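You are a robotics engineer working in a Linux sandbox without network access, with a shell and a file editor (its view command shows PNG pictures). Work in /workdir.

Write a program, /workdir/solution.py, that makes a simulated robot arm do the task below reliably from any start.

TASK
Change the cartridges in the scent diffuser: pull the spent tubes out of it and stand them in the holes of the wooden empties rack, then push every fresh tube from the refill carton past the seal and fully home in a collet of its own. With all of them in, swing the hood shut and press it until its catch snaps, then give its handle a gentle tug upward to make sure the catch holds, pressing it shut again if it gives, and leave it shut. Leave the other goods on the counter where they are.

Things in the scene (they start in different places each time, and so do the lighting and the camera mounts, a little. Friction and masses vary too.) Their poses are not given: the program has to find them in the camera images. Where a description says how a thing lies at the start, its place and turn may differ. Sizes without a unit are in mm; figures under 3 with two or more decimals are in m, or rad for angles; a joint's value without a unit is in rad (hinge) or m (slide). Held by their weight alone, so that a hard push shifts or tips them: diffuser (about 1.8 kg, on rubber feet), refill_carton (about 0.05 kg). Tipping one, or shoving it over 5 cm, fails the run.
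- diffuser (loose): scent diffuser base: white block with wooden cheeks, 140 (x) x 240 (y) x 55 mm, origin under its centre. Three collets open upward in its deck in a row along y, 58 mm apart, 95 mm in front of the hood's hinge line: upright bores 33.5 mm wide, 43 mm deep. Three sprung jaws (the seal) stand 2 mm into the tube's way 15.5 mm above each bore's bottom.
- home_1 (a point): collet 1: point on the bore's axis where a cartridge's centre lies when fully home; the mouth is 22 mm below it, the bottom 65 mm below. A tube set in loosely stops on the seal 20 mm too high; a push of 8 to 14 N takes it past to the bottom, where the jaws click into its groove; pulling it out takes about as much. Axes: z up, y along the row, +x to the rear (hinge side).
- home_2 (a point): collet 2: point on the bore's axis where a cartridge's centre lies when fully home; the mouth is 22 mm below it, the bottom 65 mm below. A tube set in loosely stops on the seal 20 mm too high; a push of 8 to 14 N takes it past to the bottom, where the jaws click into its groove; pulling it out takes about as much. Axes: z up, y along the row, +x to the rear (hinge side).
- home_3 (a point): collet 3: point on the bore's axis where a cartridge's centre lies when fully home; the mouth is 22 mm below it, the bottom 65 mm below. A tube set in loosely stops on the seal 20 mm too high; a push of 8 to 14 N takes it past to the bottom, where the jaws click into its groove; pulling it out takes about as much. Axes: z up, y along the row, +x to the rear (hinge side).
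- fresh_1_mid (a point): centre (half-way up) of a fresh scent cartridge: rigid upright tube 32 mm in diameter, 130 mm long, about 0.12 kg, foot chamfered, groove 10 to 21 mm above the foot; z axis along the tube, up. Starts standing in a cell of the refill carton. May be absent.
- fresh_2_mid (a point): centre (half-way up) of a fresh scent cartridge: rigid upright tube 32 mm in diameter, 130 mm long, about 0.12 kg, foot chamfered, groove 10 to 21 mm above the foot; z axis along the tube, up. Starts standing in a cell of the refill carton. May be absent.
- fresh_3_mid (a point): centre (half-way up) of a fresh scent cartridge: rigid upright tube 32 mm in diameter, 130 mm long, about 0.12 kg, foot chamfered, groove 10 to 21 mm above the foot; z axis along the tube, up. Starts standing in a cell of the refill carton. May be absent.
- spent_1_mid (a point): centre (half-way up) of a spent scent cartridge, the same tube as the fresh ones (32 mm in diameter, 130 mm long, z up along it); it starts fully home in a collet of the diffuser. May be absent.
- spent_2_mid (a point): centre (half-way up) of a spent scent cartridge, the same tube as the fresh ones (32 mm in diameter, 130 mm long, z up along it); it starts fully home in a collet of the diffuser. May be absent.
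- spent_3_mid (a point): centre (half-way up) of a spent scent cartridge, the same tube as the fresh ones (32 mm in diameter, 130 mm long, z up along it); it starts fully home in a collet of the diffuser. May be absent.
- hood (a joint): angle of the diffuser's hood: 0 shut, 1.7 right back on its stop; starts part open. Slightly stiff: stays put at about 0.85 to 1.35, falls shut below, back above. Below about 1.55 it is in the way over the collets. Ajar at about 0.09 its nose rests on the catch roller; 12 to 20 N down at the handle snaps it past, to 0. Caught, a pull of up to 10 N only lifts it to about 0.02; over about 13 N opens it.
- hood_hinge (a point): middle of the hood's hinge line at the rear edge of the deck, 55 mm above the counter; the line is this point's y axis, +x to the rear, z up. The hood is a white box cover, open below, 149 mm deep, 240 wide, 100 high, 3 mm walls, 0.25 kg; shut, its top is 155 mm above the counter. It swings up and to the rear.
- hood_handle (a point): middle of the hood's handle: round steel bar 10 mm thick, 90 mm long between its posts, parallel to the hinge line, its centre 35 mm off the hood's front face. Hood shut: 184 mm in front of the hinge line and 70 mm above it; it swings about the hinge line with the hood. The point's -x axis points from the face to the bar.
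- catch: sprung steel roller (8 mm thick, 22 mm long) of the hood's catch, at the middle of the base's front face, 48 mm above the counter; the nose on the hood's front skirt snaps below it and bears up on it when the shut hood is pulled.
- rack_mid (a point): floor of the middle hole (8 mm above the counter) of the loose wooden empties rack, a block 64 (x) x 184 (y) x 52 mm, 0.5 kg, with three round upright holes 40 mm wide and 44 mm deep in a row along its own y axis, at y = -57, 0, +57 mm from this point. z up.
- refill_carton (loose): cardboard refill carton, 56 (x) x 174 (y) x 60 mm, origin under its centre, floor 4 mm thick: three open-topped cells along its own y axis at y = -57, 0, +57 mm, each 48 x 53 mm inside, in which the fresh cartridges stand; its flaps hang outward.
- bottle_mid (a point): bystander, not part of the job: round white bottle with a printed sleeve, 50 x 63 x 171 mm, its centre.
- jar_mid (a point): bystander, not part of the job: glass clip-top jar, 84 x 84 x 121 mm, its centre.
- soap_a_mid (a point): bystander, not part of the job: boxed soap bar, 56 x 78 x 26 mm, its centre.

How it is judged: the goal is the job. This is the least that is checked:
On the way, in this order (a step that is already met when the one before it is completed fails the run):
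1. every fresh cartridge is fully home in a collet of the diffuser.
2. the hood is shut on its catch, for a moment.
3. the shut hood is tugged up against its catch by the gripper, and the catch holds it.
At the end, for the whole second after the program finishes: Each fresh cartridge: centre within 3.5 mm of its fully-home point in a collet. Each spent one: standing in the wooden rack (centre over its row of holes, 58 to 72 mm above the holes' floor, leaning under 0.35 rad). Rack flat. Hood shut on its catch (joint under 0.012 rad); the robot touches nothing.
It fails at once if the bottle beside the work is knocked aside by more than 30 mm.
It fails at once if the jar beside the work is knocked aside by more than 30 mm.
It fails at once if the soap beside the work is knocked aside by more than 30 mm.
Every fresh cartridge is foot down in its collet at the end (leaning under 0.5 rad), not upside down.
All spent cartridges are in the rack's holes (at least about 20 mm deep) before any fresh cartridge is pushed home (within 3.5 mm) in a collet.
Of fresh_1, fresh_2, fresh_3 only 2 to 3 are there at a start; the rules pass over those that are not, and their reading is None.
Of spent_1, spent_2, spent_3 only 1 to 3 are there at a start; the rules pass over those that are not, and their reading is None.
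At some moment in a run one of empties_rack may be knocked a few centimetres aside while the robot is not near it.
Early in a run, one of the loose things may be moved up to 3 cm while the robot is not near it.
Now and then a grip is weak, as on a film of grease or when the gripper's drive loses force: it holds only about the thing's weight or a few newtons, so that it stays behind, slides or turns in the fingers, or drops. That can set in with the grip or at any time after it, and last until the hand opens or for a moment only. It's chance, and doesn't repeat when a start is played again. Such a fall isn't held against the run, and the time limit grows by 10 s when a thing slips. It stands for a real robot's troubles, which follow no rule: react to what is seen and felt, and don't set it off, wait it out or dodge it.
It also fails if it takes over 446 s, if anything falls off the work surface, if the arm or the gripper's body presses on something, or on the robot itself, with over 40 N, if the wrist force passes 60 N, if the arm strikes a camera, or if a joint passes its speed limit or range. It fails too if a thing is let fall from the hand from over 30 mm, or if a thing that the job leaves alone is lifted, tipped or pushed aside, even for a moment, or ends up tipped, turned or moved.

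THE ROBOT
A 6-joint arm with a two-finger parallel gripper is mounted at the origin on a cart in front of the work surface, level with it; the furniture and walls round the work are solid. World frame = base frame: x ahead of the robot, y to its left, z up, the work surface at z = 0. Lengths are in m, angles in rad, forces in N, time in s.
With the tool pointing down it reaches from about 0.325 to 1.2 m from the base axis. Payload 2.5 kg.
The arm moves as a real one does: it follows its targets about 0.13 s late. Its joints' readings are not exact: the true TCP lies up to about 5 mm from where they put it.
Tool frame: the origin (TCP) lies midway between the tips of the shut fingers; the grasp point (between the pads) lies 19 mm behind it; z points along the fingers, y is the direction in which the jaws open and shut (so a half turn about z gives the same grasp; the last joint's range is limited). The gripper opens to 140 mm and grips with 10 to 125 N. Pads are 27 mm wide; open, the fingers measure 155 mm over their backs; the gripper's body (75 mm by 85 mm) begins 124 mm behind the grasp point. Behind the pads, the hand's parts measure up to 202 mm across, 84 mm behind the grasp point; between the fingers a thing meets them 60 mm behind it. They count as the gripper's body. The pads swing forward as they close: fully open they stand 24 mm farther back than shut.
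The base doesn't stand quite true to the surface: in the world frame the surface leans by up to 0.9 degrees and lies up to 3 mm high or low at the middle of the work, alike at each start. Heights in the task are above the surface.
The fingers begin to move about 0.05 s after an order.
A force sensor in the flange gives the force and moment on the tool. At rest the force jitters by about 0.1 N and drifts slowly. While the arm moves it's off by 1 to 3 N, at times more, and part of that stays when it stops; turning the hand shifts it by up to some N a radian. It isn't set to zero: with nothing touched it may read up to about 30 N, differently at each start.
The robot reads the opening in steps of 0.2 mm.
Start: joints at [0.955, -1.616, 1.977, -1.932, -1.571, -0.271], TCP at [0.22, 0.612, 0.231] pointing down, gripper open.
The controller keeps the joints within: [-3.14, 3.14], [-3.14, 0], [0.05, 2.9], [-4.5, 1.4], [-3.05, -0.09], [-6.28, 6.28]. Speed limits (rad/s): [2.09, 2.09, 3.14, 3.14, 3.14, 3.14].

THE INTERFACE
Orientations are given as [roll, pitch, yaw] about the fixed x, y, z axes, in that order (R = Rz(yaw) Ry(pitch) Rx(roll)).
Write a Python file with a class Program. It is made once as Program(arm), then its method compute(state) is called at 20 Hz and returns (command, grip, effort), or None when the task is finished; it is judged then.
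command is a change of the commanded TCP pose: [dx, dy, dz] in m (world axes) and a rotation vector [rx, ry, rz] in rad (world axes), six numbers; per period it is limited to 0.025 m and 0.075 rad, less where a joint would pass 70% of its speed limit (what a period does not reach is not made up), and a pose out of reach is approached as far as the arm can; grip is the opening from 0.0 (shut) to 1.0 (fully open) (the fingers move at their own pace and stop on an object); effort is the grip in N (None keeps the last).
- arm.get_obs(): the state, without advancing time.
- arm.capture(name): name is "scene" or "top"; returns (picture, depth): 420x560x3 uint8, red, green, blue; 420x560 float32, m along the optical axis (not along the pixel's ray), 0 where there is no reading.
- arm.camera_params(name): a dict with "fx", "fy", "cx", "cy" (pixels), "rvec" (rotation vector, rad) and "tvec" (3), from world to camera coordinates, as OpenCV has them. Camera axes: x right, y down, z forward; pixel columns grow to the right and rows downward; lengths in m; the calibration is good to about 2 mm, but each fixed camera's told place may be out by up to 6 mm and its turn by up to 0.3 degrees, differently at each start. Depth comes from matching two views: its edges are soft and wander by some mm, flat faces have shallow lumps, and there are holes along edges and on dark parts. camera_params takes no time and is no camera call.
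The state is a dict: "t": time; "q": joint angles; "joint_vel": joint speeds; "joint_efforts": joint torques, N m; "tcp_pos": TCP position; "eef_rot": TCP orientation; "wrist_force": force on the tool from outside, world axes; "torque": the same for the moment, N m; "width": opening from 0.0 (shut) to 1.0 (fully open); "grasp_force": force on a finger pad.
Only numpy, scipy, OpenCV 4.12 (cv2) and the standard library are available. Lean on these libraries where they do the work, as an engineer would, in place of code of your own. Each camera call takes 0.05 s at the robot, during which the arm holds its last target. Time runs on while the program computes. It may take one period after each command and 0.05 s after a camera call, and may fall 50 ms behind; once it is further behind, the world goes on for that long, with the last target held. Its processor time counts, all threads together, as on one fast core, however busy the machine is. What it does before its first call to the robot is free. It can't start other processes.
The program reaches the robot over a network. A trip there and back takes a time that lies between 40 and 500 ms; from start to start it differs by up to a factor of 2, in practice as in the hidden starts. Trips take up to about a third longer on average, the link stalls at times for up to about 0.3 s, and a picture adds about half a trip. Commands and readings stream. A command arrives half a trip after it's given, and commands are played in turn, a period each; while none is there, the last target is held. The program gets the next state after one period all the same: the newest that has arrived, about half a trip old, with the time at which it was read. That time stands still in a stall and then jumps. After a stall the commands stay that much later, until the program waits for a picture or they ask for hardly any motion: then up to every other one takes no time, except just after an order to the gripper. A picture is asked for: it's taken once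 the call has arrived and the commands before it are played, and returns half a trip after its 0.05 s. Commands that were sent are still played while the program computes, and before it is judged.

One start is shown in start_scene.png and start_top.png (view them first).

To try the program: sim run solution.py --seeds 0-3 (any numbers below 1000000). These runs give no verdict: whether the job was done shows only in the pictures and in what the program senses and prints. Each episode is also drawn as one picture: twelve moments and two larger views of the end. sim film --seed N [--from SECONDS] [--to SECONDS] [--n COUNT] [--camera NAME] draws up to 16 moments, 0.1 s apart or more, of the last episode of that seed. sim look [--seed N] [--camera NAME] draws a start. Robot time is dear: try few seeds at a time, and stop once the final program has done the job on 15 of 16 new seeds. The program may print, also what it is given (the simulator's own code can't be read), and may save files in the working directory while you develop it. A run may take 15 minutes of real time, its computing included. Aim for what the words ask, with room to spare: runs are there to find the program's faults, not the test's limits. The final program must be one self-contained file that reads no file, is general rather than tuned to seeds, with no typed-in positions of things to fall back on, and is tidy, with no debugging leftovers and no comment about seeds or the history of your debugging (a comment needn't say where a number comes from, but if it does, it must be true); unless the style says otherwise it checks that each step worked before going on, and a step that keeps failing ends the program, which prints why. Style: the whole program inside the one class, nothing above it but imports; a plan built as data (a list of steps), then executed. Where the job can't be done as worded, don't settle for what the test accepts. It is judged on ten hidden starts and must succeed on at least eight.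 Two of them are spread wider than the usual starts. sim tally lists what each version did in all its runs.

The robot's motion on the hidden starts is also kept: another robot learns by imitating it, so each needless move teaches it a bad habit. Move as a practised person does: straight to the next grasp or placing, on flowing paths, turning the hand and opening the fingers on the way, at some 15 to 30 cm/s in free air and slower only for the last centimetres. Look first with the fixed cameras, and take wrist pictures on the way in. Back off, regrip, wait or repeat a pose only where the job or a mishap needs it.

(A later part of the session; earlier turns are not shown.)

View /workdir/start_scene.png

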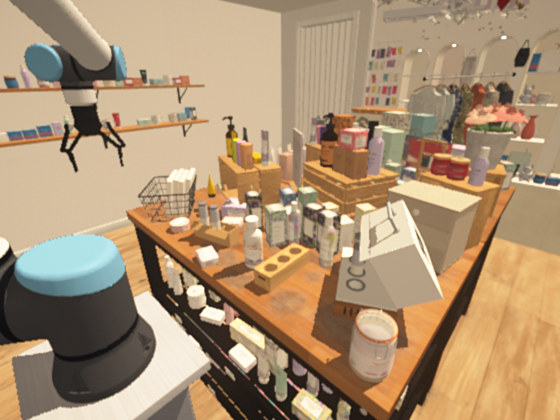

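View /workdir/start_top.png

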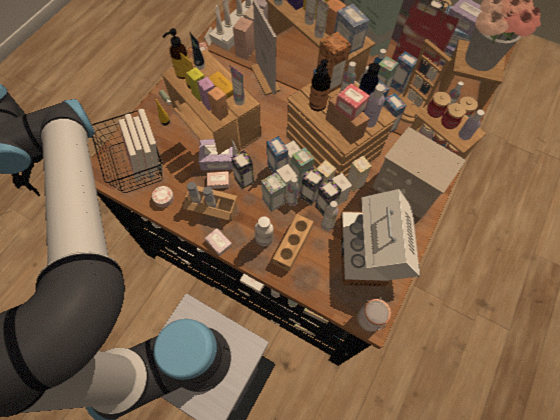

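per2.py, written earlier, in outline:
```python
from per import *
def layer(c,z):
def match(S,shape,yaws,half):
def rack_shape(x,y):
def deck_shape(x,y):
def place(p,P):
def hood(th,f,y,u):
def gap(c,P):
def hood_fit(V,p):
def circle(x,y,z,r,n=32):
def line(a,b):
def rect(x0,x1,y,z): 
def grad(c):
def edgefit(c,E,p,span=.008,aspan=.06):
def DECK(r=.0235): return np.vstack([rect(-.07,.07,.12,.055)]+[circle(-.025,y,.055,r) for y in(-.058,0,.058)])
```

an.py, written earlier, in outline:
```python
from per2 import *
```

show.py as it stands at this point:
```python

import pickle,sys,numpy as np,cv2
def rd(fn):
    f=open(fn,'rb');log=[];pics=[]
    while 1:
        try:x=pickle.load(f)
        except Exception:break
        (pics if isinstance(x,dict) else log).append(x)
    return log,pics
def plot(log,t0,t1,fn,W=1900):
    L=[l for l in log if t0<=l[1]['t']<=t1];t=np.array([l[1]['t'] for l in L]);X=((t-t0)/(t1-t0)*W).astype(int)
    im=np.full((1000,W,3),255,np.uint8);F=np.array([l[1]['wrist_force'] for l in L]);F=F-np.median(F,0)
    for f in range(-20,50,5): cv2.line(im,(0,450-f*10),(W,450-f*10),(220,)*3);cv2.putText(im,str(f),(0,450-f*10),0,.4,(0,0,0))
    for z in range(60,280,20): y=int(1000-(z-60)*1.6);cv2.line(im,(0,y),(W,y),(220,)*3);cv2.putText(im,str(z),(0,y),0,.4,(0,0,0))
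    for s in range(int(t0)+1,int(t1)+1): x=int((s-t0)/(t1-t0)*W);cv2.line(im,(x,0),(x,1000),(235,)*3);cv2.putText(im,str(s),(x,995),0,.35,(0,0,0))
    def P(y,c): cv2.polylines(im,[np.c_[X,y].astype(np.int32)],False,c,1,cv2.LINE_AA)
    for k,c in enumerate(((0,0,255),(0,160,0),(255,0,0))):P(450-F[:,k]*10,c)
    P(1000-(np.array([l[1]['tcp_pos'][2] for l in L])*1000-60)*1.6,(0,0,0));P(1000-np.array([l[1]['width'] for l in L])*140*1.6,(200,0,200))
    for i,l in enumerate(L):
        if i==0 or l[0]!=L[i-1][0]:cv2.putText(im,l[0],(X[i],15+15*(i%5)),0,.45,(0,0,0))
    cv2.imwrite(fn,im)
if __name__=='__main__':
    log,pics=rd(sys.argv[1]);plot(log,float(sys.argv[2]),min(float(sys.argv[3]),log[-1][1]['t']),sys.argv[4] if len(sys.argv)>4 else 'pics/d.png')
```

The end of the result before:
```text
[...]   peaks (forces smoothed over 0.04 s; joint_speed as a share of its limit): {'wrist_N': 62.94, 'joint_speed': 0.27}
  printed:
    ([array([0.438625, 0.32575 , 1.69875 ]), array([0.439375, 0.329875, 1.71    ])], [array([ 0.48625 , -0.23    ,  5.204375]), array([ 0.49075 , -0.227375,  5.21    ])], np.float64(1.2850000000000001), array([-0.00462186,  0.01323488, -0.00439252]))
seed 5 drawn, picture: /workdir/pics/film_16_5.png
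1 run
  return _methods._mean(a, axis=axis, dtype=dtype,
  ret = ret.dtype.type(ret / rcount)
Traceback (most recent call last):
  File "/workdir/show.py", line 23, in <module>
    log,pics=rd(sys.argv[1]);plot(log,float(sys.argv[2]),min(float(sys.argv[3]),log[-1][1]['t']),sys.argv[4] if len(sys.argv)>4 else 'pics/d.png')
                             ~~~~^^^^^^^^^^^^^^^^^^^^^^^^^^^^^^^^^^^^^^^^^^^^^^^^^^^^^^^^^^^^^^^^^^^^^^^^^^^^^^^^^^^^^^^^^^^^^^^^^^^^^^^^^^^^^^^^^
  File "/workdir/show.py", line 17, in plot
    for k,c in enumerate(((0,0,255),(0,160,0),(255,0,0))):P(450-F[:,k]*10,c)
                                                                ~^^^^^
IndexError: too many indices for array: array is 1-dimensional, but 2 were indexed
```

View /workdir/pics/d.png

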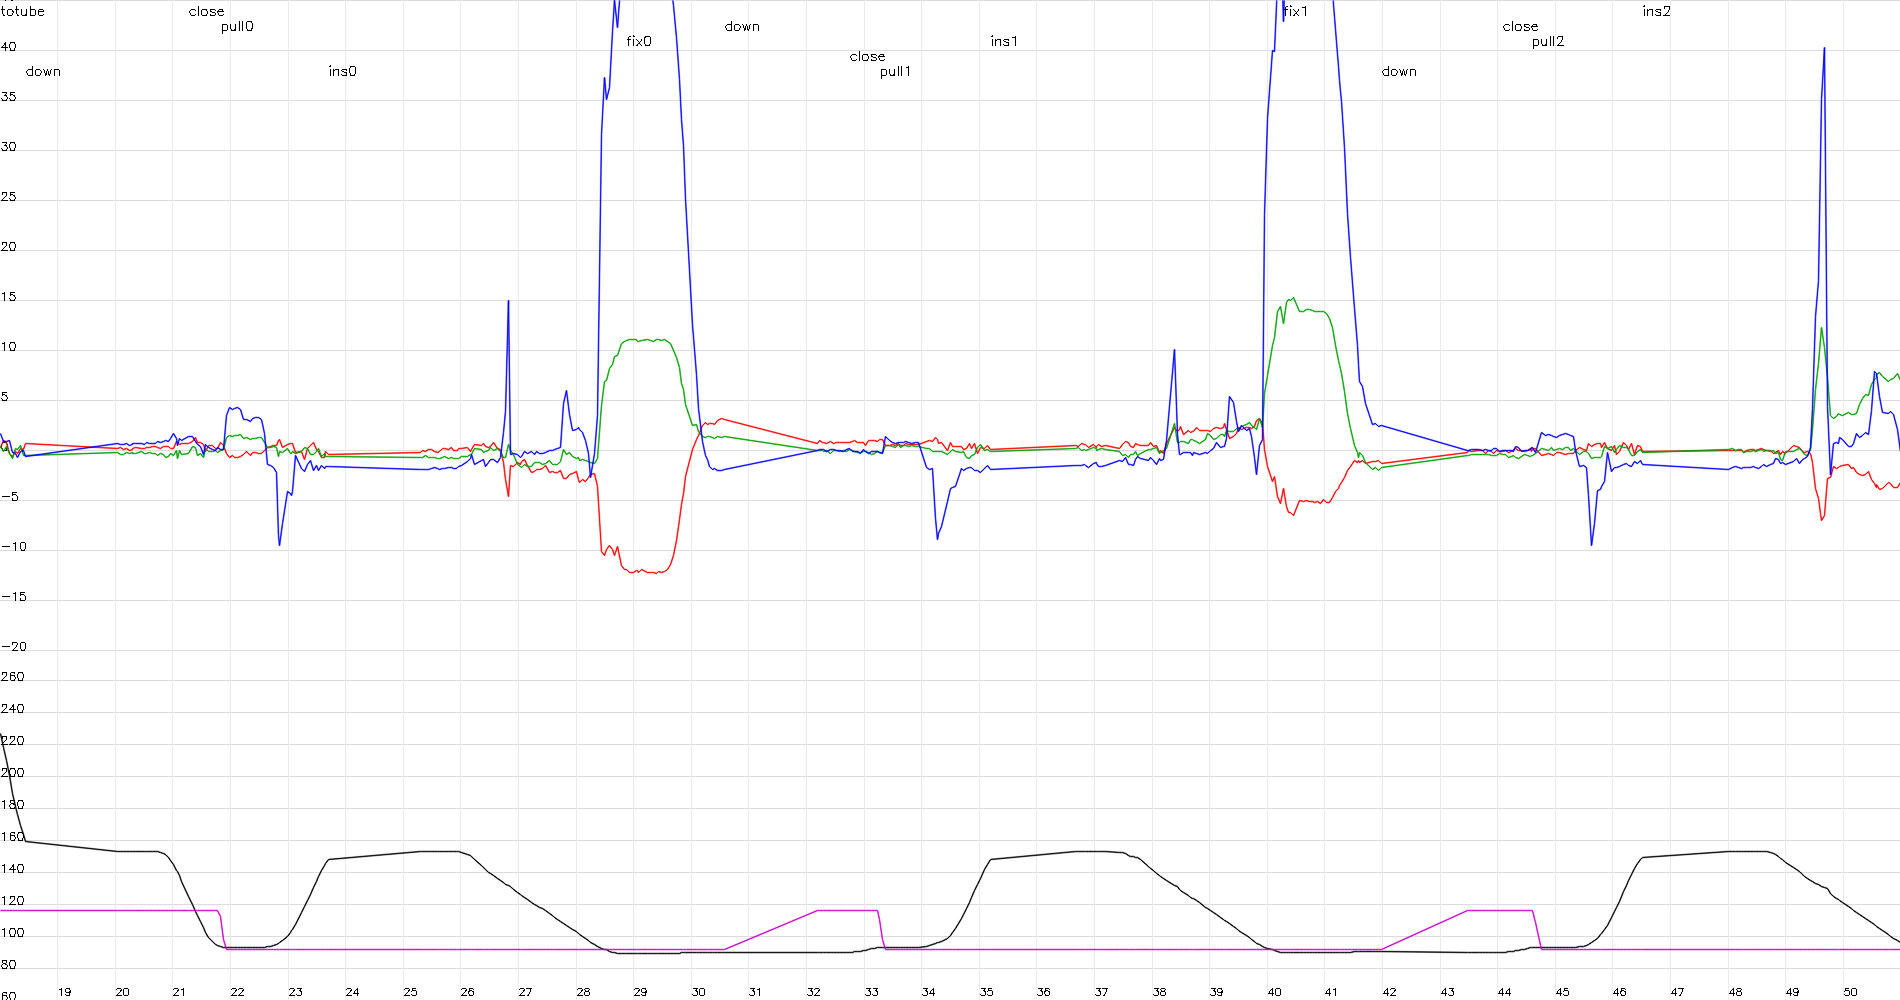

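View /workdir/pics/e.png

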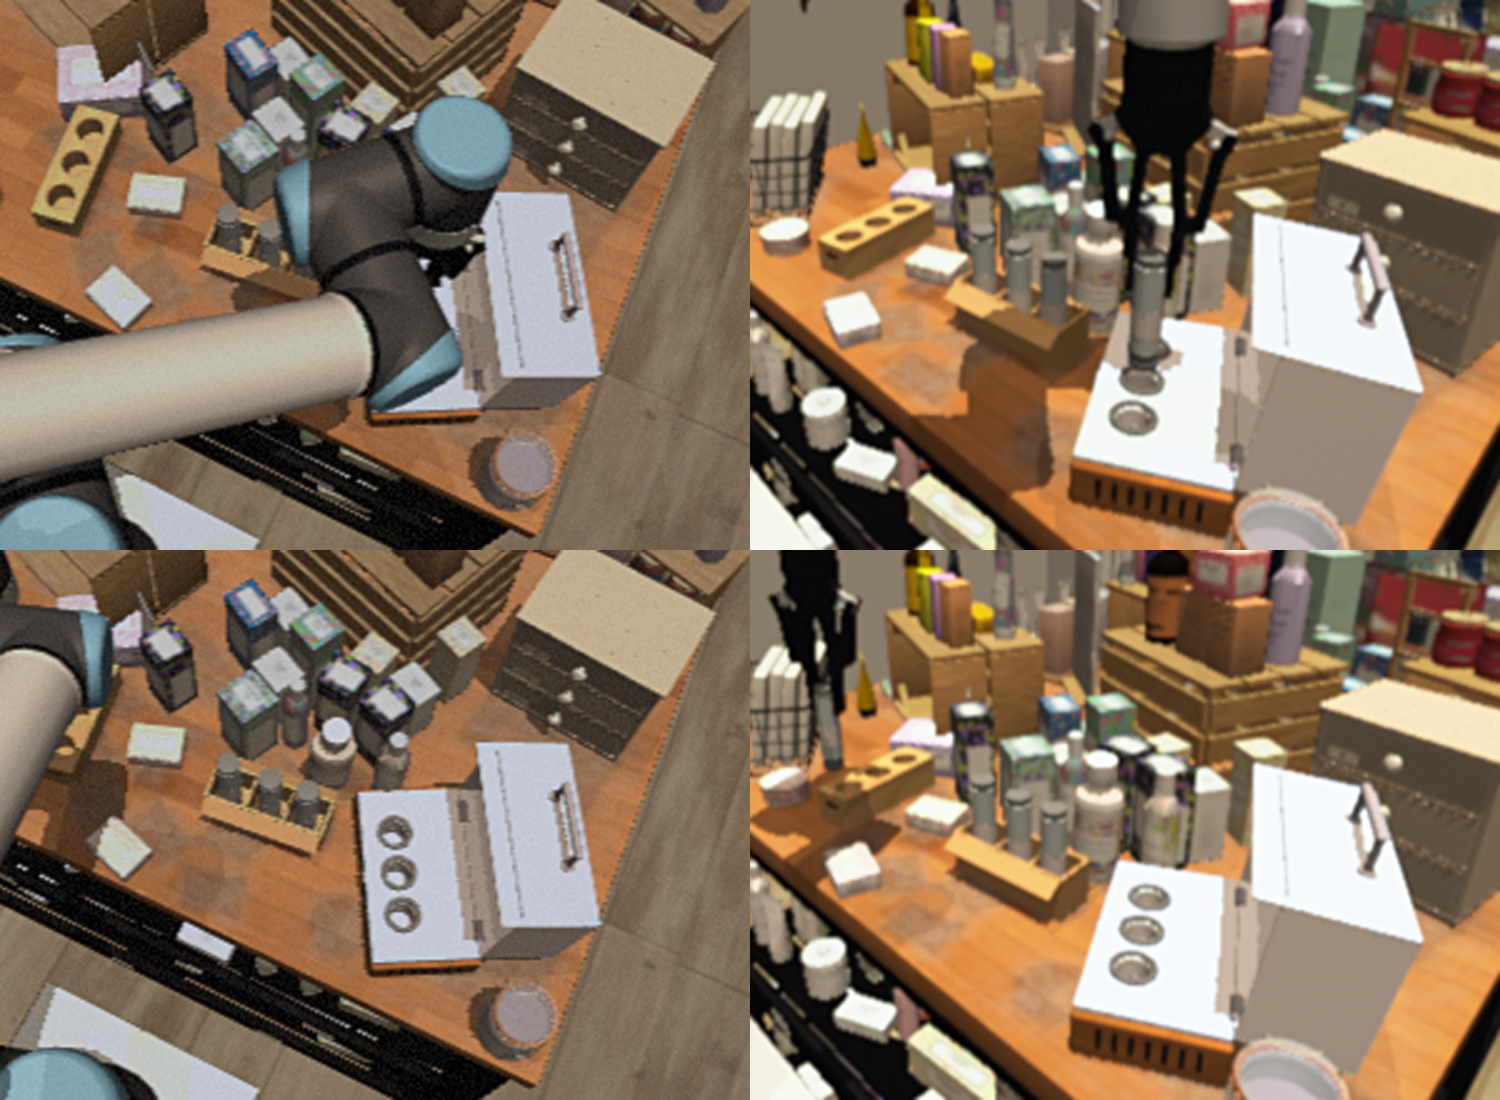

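```bash
cd /workdir; cat > tab.py <<'E'
import sys,numpy as np
from show import rd
log,pics=rd(sys.argv[1]);np.set_printoptions(precision=1,suppress=True,linewidth=200,floatmode='fixed')
for a in sys.argv[2:]:
    t0,t1,*k=map(float,a.split(':'));L=[l for l in log if t0<=l[1]['t']<=t1];f0=L[0][1]['wrist_force'];m0=L[0][1]['torque']
    for tag,st,p,g in [l[:4] for l in L[::int(k[0]) if k else 1]]: print(tag,'%.2f'%st['t'],'cmd %.1f'%(p[2]*1000),st['tcp_pos']*1000,st['wrist_force']-f0,(st['torque']-m0)*100,'%.1f %.1f'%(st['width']*140,st['grasp_force']))
    print()
E
python3 tab.py data/exp5b.pkl 26.5:30.3 39.2:40.6 49.3:51.3
```

```text
ins0 26.52 cmd 121.7 [ 480.3 -206.8  139.0] [0.0 0.0 0.0] [0.0 0.0 0.0] 31.4 11.8
ins0 26.57 cmd 120.5 [ 480.3 -206.8  137.7] [ 0.4 -0.4 -0.0] [-2.7 -1.2  1.1] 31.4 11.8
ins0 26.63 cmd 119.2 [ 480.3 -206.8  136.0] [-0.2 -0.2 -0.3] [-0.0  1.5  0.3] 31.4 11.8
ins0 26.68 cmd 118.0 [ 480.3 -206.8  134.7] [-0.2 -0.4  0.1] [-2.7  1.2  1.7] 31.4 11.8
ins0 26.73 cmd 116.7 [ 480.3 -206.8  133.5] [-1.6 -1.1  2.6] [-27.5  63.4   2.9] 31.4 12.0
ins0 26.78 cmd 115.5 [ 480.3 -207.0  132.4] [-3.3 -1.1  4.8] [-32.8 114.4   1.5] 31.4 12.2
ins0 26.83 cmd 114.2 [ 480.4 -207.2  131.4] [-5.0  0.3 15.8] [ 43.3 190.0   6.5] 31.4 13.2
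ins0 26.87 cmd 113.0 [ 480.5 -207.2  130.7] [-1.9 -0.3  0.5] [-14.1  93.5   1.0] 31.4 12.0
ins0 26.92 cmd 111.7 [ 480.2 -206.9  129.1] [-2.0 -0.7  0.5] [-38.1  88.1   0.6] 31.4 11.9
ins0 26.99 cmd 110.5 [ 480.1 -206.8  127.0] [-1.6 -1.7  0.5] [-51.1  83.3   2.9] 31.4 11.9
ins0 27.04 cmd 109.2 [ 480.1 -206.8  125.8] [-1.8 -2.0  0.2] [-52.8  85.3   3.4] 31.4 11.9
ins0 27.06 cmd 108.0 [ 480.1 -206.8  125.3] [-1.5 -2.1  0.3] [-53.1  84.7   2.2] 31.4 11.9
ins0 27.11 cmd 106.7 [ 480.1 -206.8  124.1] [-1.3 -1.7  0.7] [-51.3  84.3   2.1] 31.4 11.9
ins0 27.16 cmd 105.5 [ 480.1 -206.8  122.8] [-1.9 -1.9  0.6] [-51.4  85.0   2.1] 31.4 11.9
ins0 27.23 cmd 104.2 [ 480.1 -206.7  121.0] [-2.5 -1.9  0.7] [-52.3  91.1   5.4] 31.4 11.9
ins0 27.28 cmd 103.0 [ 480.1 -206.7  119.7] [-2.5 -1.6  0.5] [-54.1  90.1   4.5] 31.4 11.9
ins0 27.32 cmd 101.7 [ 480.1 -206.7  119.0] [-2.3 -1.5  0.7] [-53.0  89.8   4.4] 31.4 11.9
ins0 27.37 cmd 100.5 [ 480.0 -206.7  118.0] [-2.3 -1.6  0.5] [-50.3  90.8   3.3] 31.4 11.9
ins0 27.42 cmd 99.2 [ 480.1 -206.7  116.9] [-2.2 -1.8  0.6] [-48.1  92.8   3.0] 31.4 11.9
ins0 27.47 cmd 98.0 [ 480.0 -206.7  115.7] [-1.9 -1.6  0.7] [-49.1  90.6   3.0] 31.4 11.9
ins0 27.53 cmd 96.7 [ 480.1 -206.7  114.1] [-2.6 -1.3  0.9] [-45.2 108.1   2.2] 31.4 11.9
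ins0 27.58 cmd 95.5 [ 480.0 -206.6  112.9] [-2.4 -1.7  0.9] [-46.4 104.0   2.2] 31.4 11.9
ins0 27.62 cmd 94.2 [ 480.0 -206.6  111.8] [-2.6 -1.8  1.0] [-46.2 105.7   3.3] 31.4 11.9
ins0 27.68 cmd 93.0 [ 480.0 -206.6  110.5] [-2.5 -1.8  1.1] [-46.8 104.5   4.6] 31.4 11.9
ins0 27.73 cmd 91.7 [ 480.0 -206.6  109.3] [-2.4 -1.4  1.2] [-48.9 101.9   2.8] 31.4 12.0
ins0 27.78 cmd 90.5 [ 480.1 -206.6  107.9] [-3.1 -0.2  5.6] [ 11.2 122.9   1.7] 31.4 12.4
ins0 27.83 cmd 89.5 [ 480.2 -206.7  106.9] [-3.2 -0.7  6.9] [ -1.6 126.4   2.6] 31.4 12.4
ins0 27.89 cmd 88.6 [ 480.2 -206.7  105.4] [-2.8 -0.5  4.4] [-10.6 116.1   3.4] 31.4 12.3
ins0 27.94 cmd 87.9 [ 480.1 -206.6  104.1] [-2.7 -0.9  2.9] [-20.8 112.5   1.3] 31.4 12.1
ins0 28.00 cmd 87.4 [ 480.1 -206.5  102.6] [-2.4 -1.2  3.0] [-26.3 111.0   2.7] 31.4 12.1
ins0 28.05 cmd 87.1 [ 480.0 -206.5  101.3] [-3.3 -1.0  3.2] [-28.8 118.4   3.6] 31.4 12.1
ins0 28.07 cmd 87.0 [ 480.0 -206.5  100.9] [-3.5 -1.3  3.0] [-29.2 118.4   2.7] 31.4 12.1
ins0 28.12 cmd 87.0 [ 480.0 -206.5   99.6] [-3.3 -1.2  2.7] [-32.3 123.3   3.4] 31.4 12.1
ins0 28.17 cmd 87.0 [ 480.0 -206.5   98.3] [-3.5 -1.4  1.8] [-34.4 126.2   3.3] 31.4 12.1
ins0 28.21 cmd 87.0 [ 479.9 -206.4   97.3] [-3.1 -1.4  0.6] [-44.6 122.0   4.1] 31.4 11.9
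ins0 28.26 cmd 87.0 [ 479.8 -206.4   95.9] [-2.8 -1.5 -1.8] [-56.8 115.0   2.9] 31.4 11.8
ins0 28.32 cmd 87.0 [ 479.8 -206.3   94.4] [-2.7 -1.7  0.6] [-51.1 118.8   1.5] 31.4 11.9
ins0 28.37 cmd 87.0 [ 479.8 -206.3   93.2] [-4.0 -1.2  4.3] [-38.6 148.5   2.3] 31.4 12.2
ins0 28.44 cmd 87.0 [ 480.6 -207.0   92.4] [-10.5   4.2  32.4] [215.2 388.7   5.8] 31.4 15.6
ins0 28.49 cmd 87.0 [ 480.9 -207.2   91.7] [-10.9   6.6  38.2] [295.5 401.3   4.4] 31.4 17.2
ins0 28.52 cmd 87.0 [ 481.0 -207.2   91.3] [-10.3   6.7  36.0] [303.9 369.7   0.9] 31.4 17.5
ins0 28.57 cmd 87.0 [ 481.2 -207.2   90.6] [-9.8  7.8 37.2] [332.6 351.1   0.2] 31.4 18.3
ins0 28.62 cmd 87.0 [ 481.3 -207.2   90.0] [-10.3   8.3  42.8] [372.3 373.7   0.1] 31.4 19.3
ins0 28.68 cmd 87.0 [ 481.4 -207.2   89.5] [-10.9   9.0  45.9] [404.2 396.3   0.4] 31.4 20.0
ins0 28.73 cmd 87.0 [ 481.5 -207.3   89.3] [-10.0   9.2  43.1] [394.3 369.0  -1.2] 31.4 20.4
ins0 28.79 cmd 87.0 [ 481.5 -207.4   89.2] [-11.9  10.4  48.6] [459.4 445.2   0.1] 31.4 21.0
ins0 28.83 cmd 87.0 [ 481.6 -207.4   89.2] [-12.3  10.5  48.7] [462.4 457.5   1.1] 31.4 21.2
fix0 28.88 cmd 87.0 [ 481.6 -207.4   89.2] [-12.2  10.6  49.3] [468.3 464.2  -0.1] 31.4 21.3
fix0 28.93 cmd 87.0 [ 481.6 -207.4   89.2] [-12.6  10.7  49.6] [470.3 466.9  -0.6] 31.4 21.3
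fix0 28.99 cmd 87.0 [ 481.6 -207.4   89.2] [-12.6  10.7  49.3] [471.3 468.5  -0.4] 31.4 21.3
fix0 29.04 cmd 87.0 [ 481.6 -207.4   89.2] [-12.4  10.7  49.5] [471.1 468.3  -0.1] 31.4 21.3
fix0 29.06 cmd 87.1 [ 481.6 -207.4   89.2] [-12.4  10.5  49.5] [471.5 467.4  -0.2] 31.4 21.3
fix0 29.09 cmd 87.3 [ 481.6 -207.4   89.2] [-12.6  10.6  49.4] [471.4 469.0   0.1] 31.4 21.3
fix0 29.14 cmd 87.4 [ 481.6 -207.4   89.2] [-12.3  10.6  49.6] [472.2 469.2  -0.3] 31.4 21.3
fix0 29.23 cmd 87.7 [ 481.6 -207.4   89.2] [-12.6  10.8  49.4] [472.2 467.9  -0.3] 31.4 21.3
fix0 29.30 cmd 88.0 [ 481.6 -207.4   89.2] [-12.6  10.6  49.5] [471.4 468.6  -0.8] 31.4 21.3
fix0 29.35 cmd 88.3 [ 481.6 -207.4   89.2] [-12.6  10.6  49.5] [472.3 469.0   0.9] 31.4 21.3
fix0 29.39 cmd 88.6 [ 481.6 -207.4   89.2] [-12.7  10.8  49.4] [470.9 468.7  -0.1] 31.4 21.3
fix0 29.43 cmd 88.9 [ 481.6 -207.4   89.2] [-12.5  10.7  49.5] [471.8 468.5   0.1] 31.4 21.3
fix0 29.48 cmd 89.2 [ 481.6 -207.4   89.2] [-12.6  10.7  49.4] [471.4 467.0  -1.0] 31.4 21.3
fix0 29.54 cmd 89.5 [ 481.6 -207.4   89.2] [-12.5  10.7  49.3] [471.5 467.0   0.8] 31.4 21.3
fix0 29.59 cmd 89.7 [ 481.6 -207.4   89.2] [-12.3  10.6  49.2] [468.1 460.3  -0.0] 31.4 21.3
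fix0 29.64 cmd 89.8 [ 481.5 -207.4   89.2] [-11.8  10.3  47.8] [453.9 438.6  -0.6] 31.4 21.3
fix0 29.69 cmd 89.9 [ 481.4 -207.5   89.3] [-10.8   9.7  45.4] [430.5 398.6  -0.7] 31.4 21.0
fix0 29.74 cmd 90.0 [ 481.3 -207.5   89.3] [-9.3  8.9 42.2] [399.3 340.7   0.2] 31.4 20.6
fix0 29.79 cmd 90.0 [ 481.2 -207.5   89.3] [-7.3  7.9 37.9] [355.5 267.8  -1.9] 31.4 20.1
fix0 29.83 cmd 90.0 [ 481.0 -207.5   89.4] [-5.8  6.4 33.9] [309.6 207.5  -2.2] 31.4 19.6
fix0 29.83 cmd 90.0 [ 481.0 -207.5   89.4] [-5.8  6.4 33.9] [309.6 207.5  -2.2] 31.4 19.6
fix0 29.86 cmd 90.0 [ 480.8 -207.6   89.4] [-4.7  5.7 31.4] [280.6 172.2  -1.3] 31.4 19.2
fix0 29.91 cmd 90.0 [ 480.5 -207.6   89.5] [-3.0  4.3 26.1] [222.5 105.4  -1.9] 31.4 18.2
fix0 30.02 cmd 90.0 [ 479.4 -207.7   89.6] [-0.3  2.1 13.5] [129.0   6.9  -0.8] 31.4 15.4
fix0 30.08 cmd 90.0 [ 478.8 -207.7   89.7] [0.7 2.2 8.4] [109.3 -21.6  -2.0] 31.4 14.1
fix0 30.13 cmd 90.0 [ 478.4 -207.7   89.7] [1.1 1.6 5.1] [ 84.1 -46.5  -2.3] 31.4 13.6
fix0 30.19 cmd 90.0 [ 477.9 -207.7   89.7] [2.1 1.1 1.7] [ 69.4 -71.8  -0.3] 31.4 13.1
fix0 30.24 cmd 90.0 [ 477.6 -207.7   89.8] [2.4 1.0 0.4] [ 62.1 -89.3  -1.2] 31.4 12.9
fix0 30.27 cmd 90.0 [ 477.5 -207.7   89.8] [ 2.2  1.1 -0.0] [ 56.5 -84.6  -1.0] 31.4 12.8

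ins1 39.23 cmd 89.5 [ 473.8 -210.0  110.2] [0.0 0.0 0.0] [0.0 0.0 0.0] 31.4 12.1
ins1 39.26 cmd 88.6 [ 473.8 -210.0  109.6] [ 0.4 -0.2  0.0] [-1.7  3.7 -1.4] 31.4 12.1
ins1 39.29 cmd 87.9 [ 473.8 -209.9  108.8] [-0.2  0.4  0.8] [19.9 19.3  0.8] 31.4 12.2
ins1 39.34 cmd 87.4 [ 473.9 -210.0  107.6] [-1.1  0.3  4.9] [ 3.5 24.0 -0.2] 31.4 12.5
ins1 39.42 cmd 87.1 [ 474.0 -210.1  106.0] [-0.9  0.3  4.4] [31.1 37.1  0.8] 31.4 12.5
ins1 39.47 cmd 87.0 [ 474.0 -210.1  104.7] [-0.6  0.6  2.5] [24.0 22.9 -1.1] 31.4 12.3
ins1 39.51 cmd 87.0 [ 473.9 -210.0  103.6] [0.1 0.6 1.5] [23.8  9.5 -0.5] 31.4 12.3
ins1 39.56 cmd 87.0 [ 473.9 -209.9  102.2] [-0.1  0.8  2.1] [26.8  6.7  1.1] 31.4 12.2
ins1 39.63 cmd 87.0 [ 473.9 -209.9  100.4] [0.0 1.0 1.6] [32.1 -2.4 -1.1] 31.4 12.2
ins1 39.68 cmd 87.0 [ 473.8 -209.9   99.1] [-0.0  1.1  1.8] [31.5  1.1 -1.4] 31.4 12.2
ins1 39.73 cmd 87.0 [ 473.8 -209.8   97.9] [-0.0  0.9  1.0] [28.3 -0.3 -1.6] 31.4 12.2
ins1 39.78 cmd 87.0 [ 473.8 -209.8   96.5] [ 0.2  0.7 -1.1] [16.0 -7.1 -0.7] 31.4 12.0
ins1 39.82 cmd 87.0 [ 473.7 -209.7   95.6] [ 0.7  0.5 -2.8] [ 17.4 -25.3  -1.5] 31.4 11.9
ins1 39.86 cmd 87.0 [ 473.7 -209.6   94.6] [0.9 1.6 0.1] [ 47.7 -25.2  -2.4] 31.4 12.1
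ins1 39.91 cmd 87.0 [ 473.7 -209.7   93.3] [0.4 0.7 0.6] [ 34.4 -15.4  -0.7] 31.4 12.1
ins1 39.95 cmd 87.0 [ 474.0 -209.9   92.7] [-2.2  4.1 23.2] [178.2 106.4  -1.5] 31.4 14.3
ins1 40.00 cmd 87.0 [ 474.6 -210.4   92.3] [-3.9  5.9 32.8] [245.7 172.7   1.0] 31.4 16.5
ins1 40.08 cmd 87.0 [ 475.3 -210.8   91.5] [-5.4  8.9 39.6] [373.1 235.3   2.9] 31.4 19.7
ins1 40.13 cmd 87.0 [ 475.4 -210.9   90.9] [-4.8  9.7 39.5] [390.0 237.4   2.6] 31.4 20.3
ins1 40.17 cmd 87.0 [ 475.4 -210.9   90.4] [-6.9 12.3 46.5] [480.4 299.1   1.7] 31.4 21.3
ins1 40.23 cmd 87.0 [ 475.4 -210.9   90.0] [-7.6 12.8 52.1] [517.2 324.8   2.8] 31.4 22.1
fix1 40.27 cmd 87.0 [ 475.6 -210.9   89.8] [-6.0 11.1 42.5] [441.3 277.3   3.1] 31.4 21.6
fix1 40.33 cmd 87.0 [ 475.5 -210.9   89.6] [-7.9 13.2 51.5] [537.5 341.0   0.2] 31.4 22.5
fix1 40.38 cmd 87.0 [ 475.6 -210.9   89.6] [-8.5 13.5 52.3] [553.8 354.7   2.9] 31.4 22.7
fix1 40.38 cmd 87.0 [ 475.6 -210.9   89.6] [-8.5 13.5 52.3] [553.8 354.7   2.9] 31.4 22.7
fix1 40.40 cmd 87.1 [ 475.6 -210.9   89.6] [-8.5 13.4 52.6] [557.2 358.6   3.3] 31.4 22.8
fix1 40.45 cmd 87.2 [ 475.6 -211.0   89.6] [-8.8 13.7 52.7] [560.0 363.2   3.5] 31.4 22.8
fix1 40.57 cmd 87.4 [ 475.6 -210.9   89.5] [-7.3 12.2 49.3] [497.6 315.6   1.7] 31.4 22.5

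ins2 49.33 cmd 120.4 [ 479.1 -212.0  137.4] [0.0 0.0 0.0] [0.0 0.0 0.0] 31.4 11.9
ins2 49.38 cmd 119.2 [ 479.1 -212.0  136.1] [ 0.1 -0.1  0.1] [0.1 0.5 0.5] 31.4 11.9
ins2 49.43 cmd 117.9 [ 479.1 -212.0  134.9] [-0.1  0.5  1.1] [19.4 13.2 -0.6] 31.4 12.0
ins2 49.47 cmd 116.7 [ 479.1 -211.9  134.1] [-1.0  2.5  4.9] [110.6  60.4   0.8] 31.4 12.4
ins2 49.52 cmd 115.4 [ 479.2 -211.9  133.0] [-3.7  6.5 14.2] [290.9 164.8  -0.2] 31.4 13.9
ins2 49.57 cmd 114.2 [ 479.3 -211.8  132.0] [-4.7  9.1 17.7] [383.4 206.6   0.0] 31.4 16.0
ins2 49.62 cmd 112.9 [ 479.7 -212.1  131.0] [-6.8 12.7 35.9] [522.7 288.7  -1.0] 31.4 20.3
ins2 49.67 cmd 111.7 [ 480.1 -212.4  130.4] [-6.3 10.7 41.1] [476.8 269.9  -0.3] 31.4 23.2
ins2 49.73 cmd 110.4 [ 480.5 -212.6  129.7] [-2.7  7.7  5.2] [343.7 160.2  -2.4] 31.4 22.5
ins2 49.77 cmd 109.2 [ 479.2 -211.6  126.7] [-2.6  3.8 -1.7] [162.0  86.9   1.4] 31.4 17.9
ins2 49.83 cmd 107.9 [ 478.8 -211.4  124.9] [-1.4  3.6  1.4] [158.5  74.2  -0.6] 31.4 17.7
ins2 49.88 cmd 106.7 [ 478.8 -211.4  123.6] [-1.6  3.7  1.5] [166.4  76.2  -0.2] 31.4 17.7
ins2 49.91 cmd 105.4 [ 478.8 -211.4  122.8] [-1.6  4.0  1.4] [168.4  76.2  -2.7] 31.4 17.7
ins2 49.93 cmd 104.2 [ 478.8 -211.4  122.1] [-1.4  4.0  2.0] [170.7  77.1  -2.3] 31.4 17.7
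ins2 49.98 cmd 102.9 [ 478.8 -211.4  120.9] [-1.3  3.9  1.9] [168.5  76.5  -0.6] 31.4 17.7
ins2 50.08 cmd 101.7 [ 478.8 -211.3  118.4] [-1.2  4.1  1.2] [168.2  72.9  -1.4] 31.4 17.7
ins2 50.13 cmd 100.4 [ 478.8 -211.3  117.1] [-1.6  4.0  1.1] [169.3  76.3  -2.3] 31.4 17.8
ins2 50.17 cmd 99.2 [ 478.8 -211.3  116.1] [-1.6  3.9  1.5] [169.5  76.9  -1.7] 31.4 17.8
ins2 50.23 cmd 97.9 [ 478.8 -211.3  114.8] [-2.0  4.1  2.4] [176.0  83.8  -0.8] 31.4 17.8
ins2 50.27 cmd 96.7 [ 478.8 -211.3  113.6] [-2.2  4.9  2.0] [216.0 103.6  -1.0] 31.4 18.3
ins2 50.33 cmd 95.4 [ 478.7 -211.2  112.3] [-2.3  5.5  2.2] [224.9 104.6  -1.3] 31.4 18.3
ins2 50.38 cmd 94.2 [ 478.7 -211.1  110.8] [-2.3  6.0  2.6] [233.5 107.0  -3.2] 31.4 18.3
ins2 50.43 cmd 92.9 [ 478.7 -211.1  109.5] [-1.9  5.9  2.4] [241.0 107.8  -3.8] 31.4 18.4
ins2 50.48 cmd 91.7 [ 478.7 -211.0  108.3] [-2.8  7.0  4.8] [265.1 126.1  -3.3] 31.4 19.0
ins2 50.53 cmd 90.5 [ 478.7 -211.1  107.1] [-3.2  7.5  8.7] [303.1 151.4  -1.7] 31.4 19.9
ins2 50.58 cmd 89.4 [ 478.8 -211.1  106.2] [-3.5  7.7  8.5] [331.4 165.6  -2.0] 31.4 20.2
ins2 50.58 cmd 88.6 [ 478.8 -211.1  106.0] [-3.2  7.9  8.4] [332.0 166.5  -2.8] 31.4 20.2
ins2 50.63 cmd 87.9 [ 478.8 -211.0  104.7] [-3.7  8.2  6.2] [317.2 154.7  -3.5] 31.4 19.9
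ins2 50.68 cmd 87.4 [ 478.7 -210.9  103.4] [-3.6  7.8  4.6] [300.3 145.3  -2.9] 31.4 19.4
ins2 50.77 cmd 87.1 [ 478.6 -210.9  101.1] [-3.0  7.3  4.4] [301.9 142.1  -1.1] 31.4 19.3
ins2 50.83 cmd 86.9 [ 478.6 -210.8   99.9] [-3.1  7.4  4.6] [311.0 150.1  -1.3] 31.4 19.3
ins2 50.88 cmd 86.9 [ 478.6 -210.8   98.7] [-3.5  7.5  4.4] [317.1 152.9  -1.7] 31.4 19.3
ins2 50.93 cmd 86.9 [ 478.5 -210.7   97.2] [-3.6  8.1  2.9] [311.9 146.3  -4.3] 31.4 19.1
ins2 50.98 cmd 86.9 [ 478.5 -210.6   95.8] [-3.1  7.3  0.7] [290.2 132.6  -2.6] 31.4 18.6
```

```bash
cd /workdir; cat > an2.py <<'E'
from per2 import *
from show import rd
from an import tubefit
from scipy.optimize import least_squares
np.set_printoptions(precision=1,suppress=True,linewidth=200)
log,pics=rd('data/exp5.pkl');pics+=rd('data/exp5b.pkl')[1][4:]
k=np.array([-0.00462186,  0.01323488, -0.00439252]);T=Rot.from_rotvec([k[1],-k[0],0]).as_matrix()
c=make(pics[0]['scene_p']);level(c,pics[0]['scene'][1]);t=make(pics[0]['top_p']);level(t,pics[0]['top'][1])
pd=np.array([ 0.49075 , -0.227375,  5.21    ])
for d in pics[1:]:
    c.rgb,c.dep=d['scene'];grad(c);p=T.T@(d['st']['tcp_pos']-[.5,0,k[2]])+[.5,0,0]
    C=cloud(c,c.dep);Q=C-p;m=(np.hypot(Q[...,0],Q[...,1])<.06)&(c.dep>0)
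    g=c.rgb.mean(-1);zz=np.arange(.2,.36,.005)
    if d['name'] in('overtube',):print([(int(z*1000),int(np.median(g[m&(abs(Q[...,2]-z)<.0025)])),int(1000*np.median(np.hypot(Q[...,0],Q[...,1])[m&(abs(Q[...,2]-z)<.0025)]))) for z in zz])
    s=p[:2]-c.eye[:2];s/=np.linalg.norm(s);l=np.array([-s[1],s[0]])
    mm=m&(Q[...,2]>.265)&(Q[...,2]<.29);q=Q[mm][:,:2]
    r=least_squares(lambda x:np.linalg.norm(q-x[:2],axis=1)-x[2],[0,0,.045],loss='soft_l1',f_scale=.001).x
    r2=least_squares(lambda x:np.linalg.norm(q-x[:2],axis=1)-.045,[0,0],loss='soft_l1',f_scale=.001).x
    # silhouettes
    offs=np.arange(-.06,.06,.0005);P=np.zeros((len(offs),12,3));P[...,:2]=p[:2]+offs[:,None,None]*l;P[...,2]=p[2]+np.linspace(.265,.29,12)
    uv=(proj(c,P)[0]*3+1).astype(np.float32);gx=np.linalg.norm(cv2.remap(c.g[0],uv,None,cv2.INTER_LINEAR),axis=-1).mean(1)
    a=offs[np.argmax(gx*(abs(offs+.045)<.008))];b=offs[np.argmax(gx*(abs(offs-.045)<.008))]
    print(d['name'],p*1000,'circle lat,along,r',np.array([r[:2]@l,r[:2]@s,r[2]])*1000,np.array([r2@l,r2@s])*1000,'edges',(a+b)*500,(b-a)*500,'hood',hood_fit([c],pd)[1].round(2), tubefit(c,p[:2],p[2]-.06,p[2]-.01) if d['name'] in('pulled','overrack','ins') else '')
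d=pics[6];c.rgb,c.dep=d['scene'];t.rgb,t.dep=d['top'];grad(c);grad(t)
for v in(c,t):
  for nm,E in (('rect',rect(-.07,.07,.12,.055)),('rect.118',rect(-.07,.07,.118,.055)),('rect.122',rect(-.07,.07,.122,.055)),('front',line((-.07,-.11,.055),(-.07,.11,.055))),('near',line((-.06,-.12,.055),(.06,-.12,.055))),('far',line((-.06,.12,.055),(.06,.12,.055))),*[('ring%g'%r,np.vstack([circle(-.025,y,.055,r) for y in(-.058,0,.058)])) for r in(.022,.023,.024,.025)]):
    p,sc,_=edgefit(v,E,pd if v is c else [ 0.48625 , -0.23    ,  5.204375],.004,0.0);e=p[:2]-(pd[:2] if v is c else [ 0.48625 , -0.23]);print(nm,place([0,0,-pd[2]],np.r_[e,0][None])[0,:2]*1000,sc.round(3))
im=cv2.resize(pics[5]['scene'][0][215:310,300:370,::-1],None,fx=10,fy=10,interpolation=cv2.INTER_CUBIC)
im2=cv2.resize(pics[6]['scene'][0][160:255,180:250,::-1],None,fx=10,fy=10,interpolation=cv2.INTER_CUBIC)
cv2.imwrite('pics/d.png',np.hstack([im,im2]))
E
python3 an2.py
```

View /workdir/pics/d.png

```text
handle [ 529.  -303.7  301.2] circle lat,along,r [-1.4  2.7 43.6] [-1.4  4.3] edges 0.25000000000005573 46.25000000000004 hood 1.29 
opened [ 559.2 -359.7  220.3] circle lat,along,r [-0.8  4.1 44.8] [-0.8  4.3] edges -0.7499999999999452 44.75000000000004 hood 1.6 
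[(200, 6, 28), (205, 7, 32), (210, 8, 33), (215, 7, 33), (220, 7, 33), (225, 7, 33), (230, 7, 33), (235, 7, 32), (240, 6, 33), (245, 13, 31), (250, 70, 37), (255, 93, 41), (260, 108, 41), (265, 106, 41), (270, 108, 42), (275, 109, 42), (280, 107, 42), (285, 109, 42), (290, 104, 42), (295, 60, 41), (300, 6, 41), (305, 17, 41), (310, 31, 41), (315, 31, 41), (320, 30, 41), (325, 30, 42), (330, 29, 42), (335, 31, 42), (340, 31, 42), (345, 30, 42), (350, 28, 43), (355, 29, 44)]
overtube [ 476.6 -206.7  160. ] circle lat,along,r [-0.7  2.1 43.8] [-0.6  3.5] edges -1.749999999999946 44.25000000000004 hood 1.68 
around [ 476.6 -206.7  100. ] circle lat,along,r [-1.6  3.3 44.8] [-1.6  3.6] edges -1.749999999999946 44.75000000000004 hood 1.68 
pulled [ 476.6 -206.6  164.9] circle lat,along,r [-1.2  1.4 43.3] [-1.1  3.4] edges -1.9999999999999463 44.50000000000004 hood 1.68 [ -1.2   2.   -1.  108.    5.6]
overrack [438.9 327.8 159.9] circle lat,along,r [-1.2  0.6 43.5] [-1.2  2.3] edges 5.551115123125783e-14 45.50000000000004 hood 1.68 [ 2.7  0.3  2.4 54.   5.4]
ins [ 479.6 -205.   159.9] circle lat,along,r [-1.1  2.  43.8] [-1.   3.4] edges -1.4999999999999458 44.50000000000004 hood 1.68 [ -1.2   1.7  -0.4 107.    5.7]
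after [ 476.6 -206.7   97. ] circle lat,along,r [-1.9  0.9 43. ] [-1.9  3.2] edges -1.749999999999946 44.75000000000004 hood 1.68 
ins [ 473.  -208.5  159.9] circle lat,along,r [-1.2  2.2 44.1] [-1.2  3.2] edges -0.49999999999994493 45.50000000000004 hood 1.68 [ -1.5   1.8  -2.  110.    5.5]
after [ 476.6 -206.7   97. ] circle lat,along,r [-1.1  0.7 42.8] [-1.1  3.2] edges -1.749999999999946 44.75000000000004 hood 1.68 
ins [ 478.4 -210.1  159.9] circle lat,along,r [-1.4  1.7 43.2] [-1.4  3.7] edges -0.9999999999999454 44.50000000000004 hood 1.68 [ -0.6   1.6  -2.4 109.    5.4]
rect [-1.2  0.2] 0.532
rect.118 [-1.2 -0.9] 0.475
rect.122 [-1.2  1.2] 0.557
front [-1.1  6. ] 0.671
near [ 2.  -1.4] 0.67
far [-3.8  5.1] 0.686
ring0.022 [0.3 1.9] 0.608
ring0.023 [0.6 1.8] 0.653
ring0.024 [0.6 1.8] 0.657
ring0.025 [0.6 1.8] 0.621
rect [-1.6 -0.1] 0.621
rect.118 [-1.6 -0.4] 0.598
rect.122 [-1.6 -0.1] 0.595
front [-0.6 -5.1] 0.779
near [-6. -0.] 0.72
far [-4.8 -0.1] 0.731
ring0.022 [2.5 4.2] 0.589
ring0.023 [ 0.7 -0.5] 0.632
ring0.024 [ 0.7 -0.4] 0.66
ring0.025 [ 0.8 -0. ] 0.655
```

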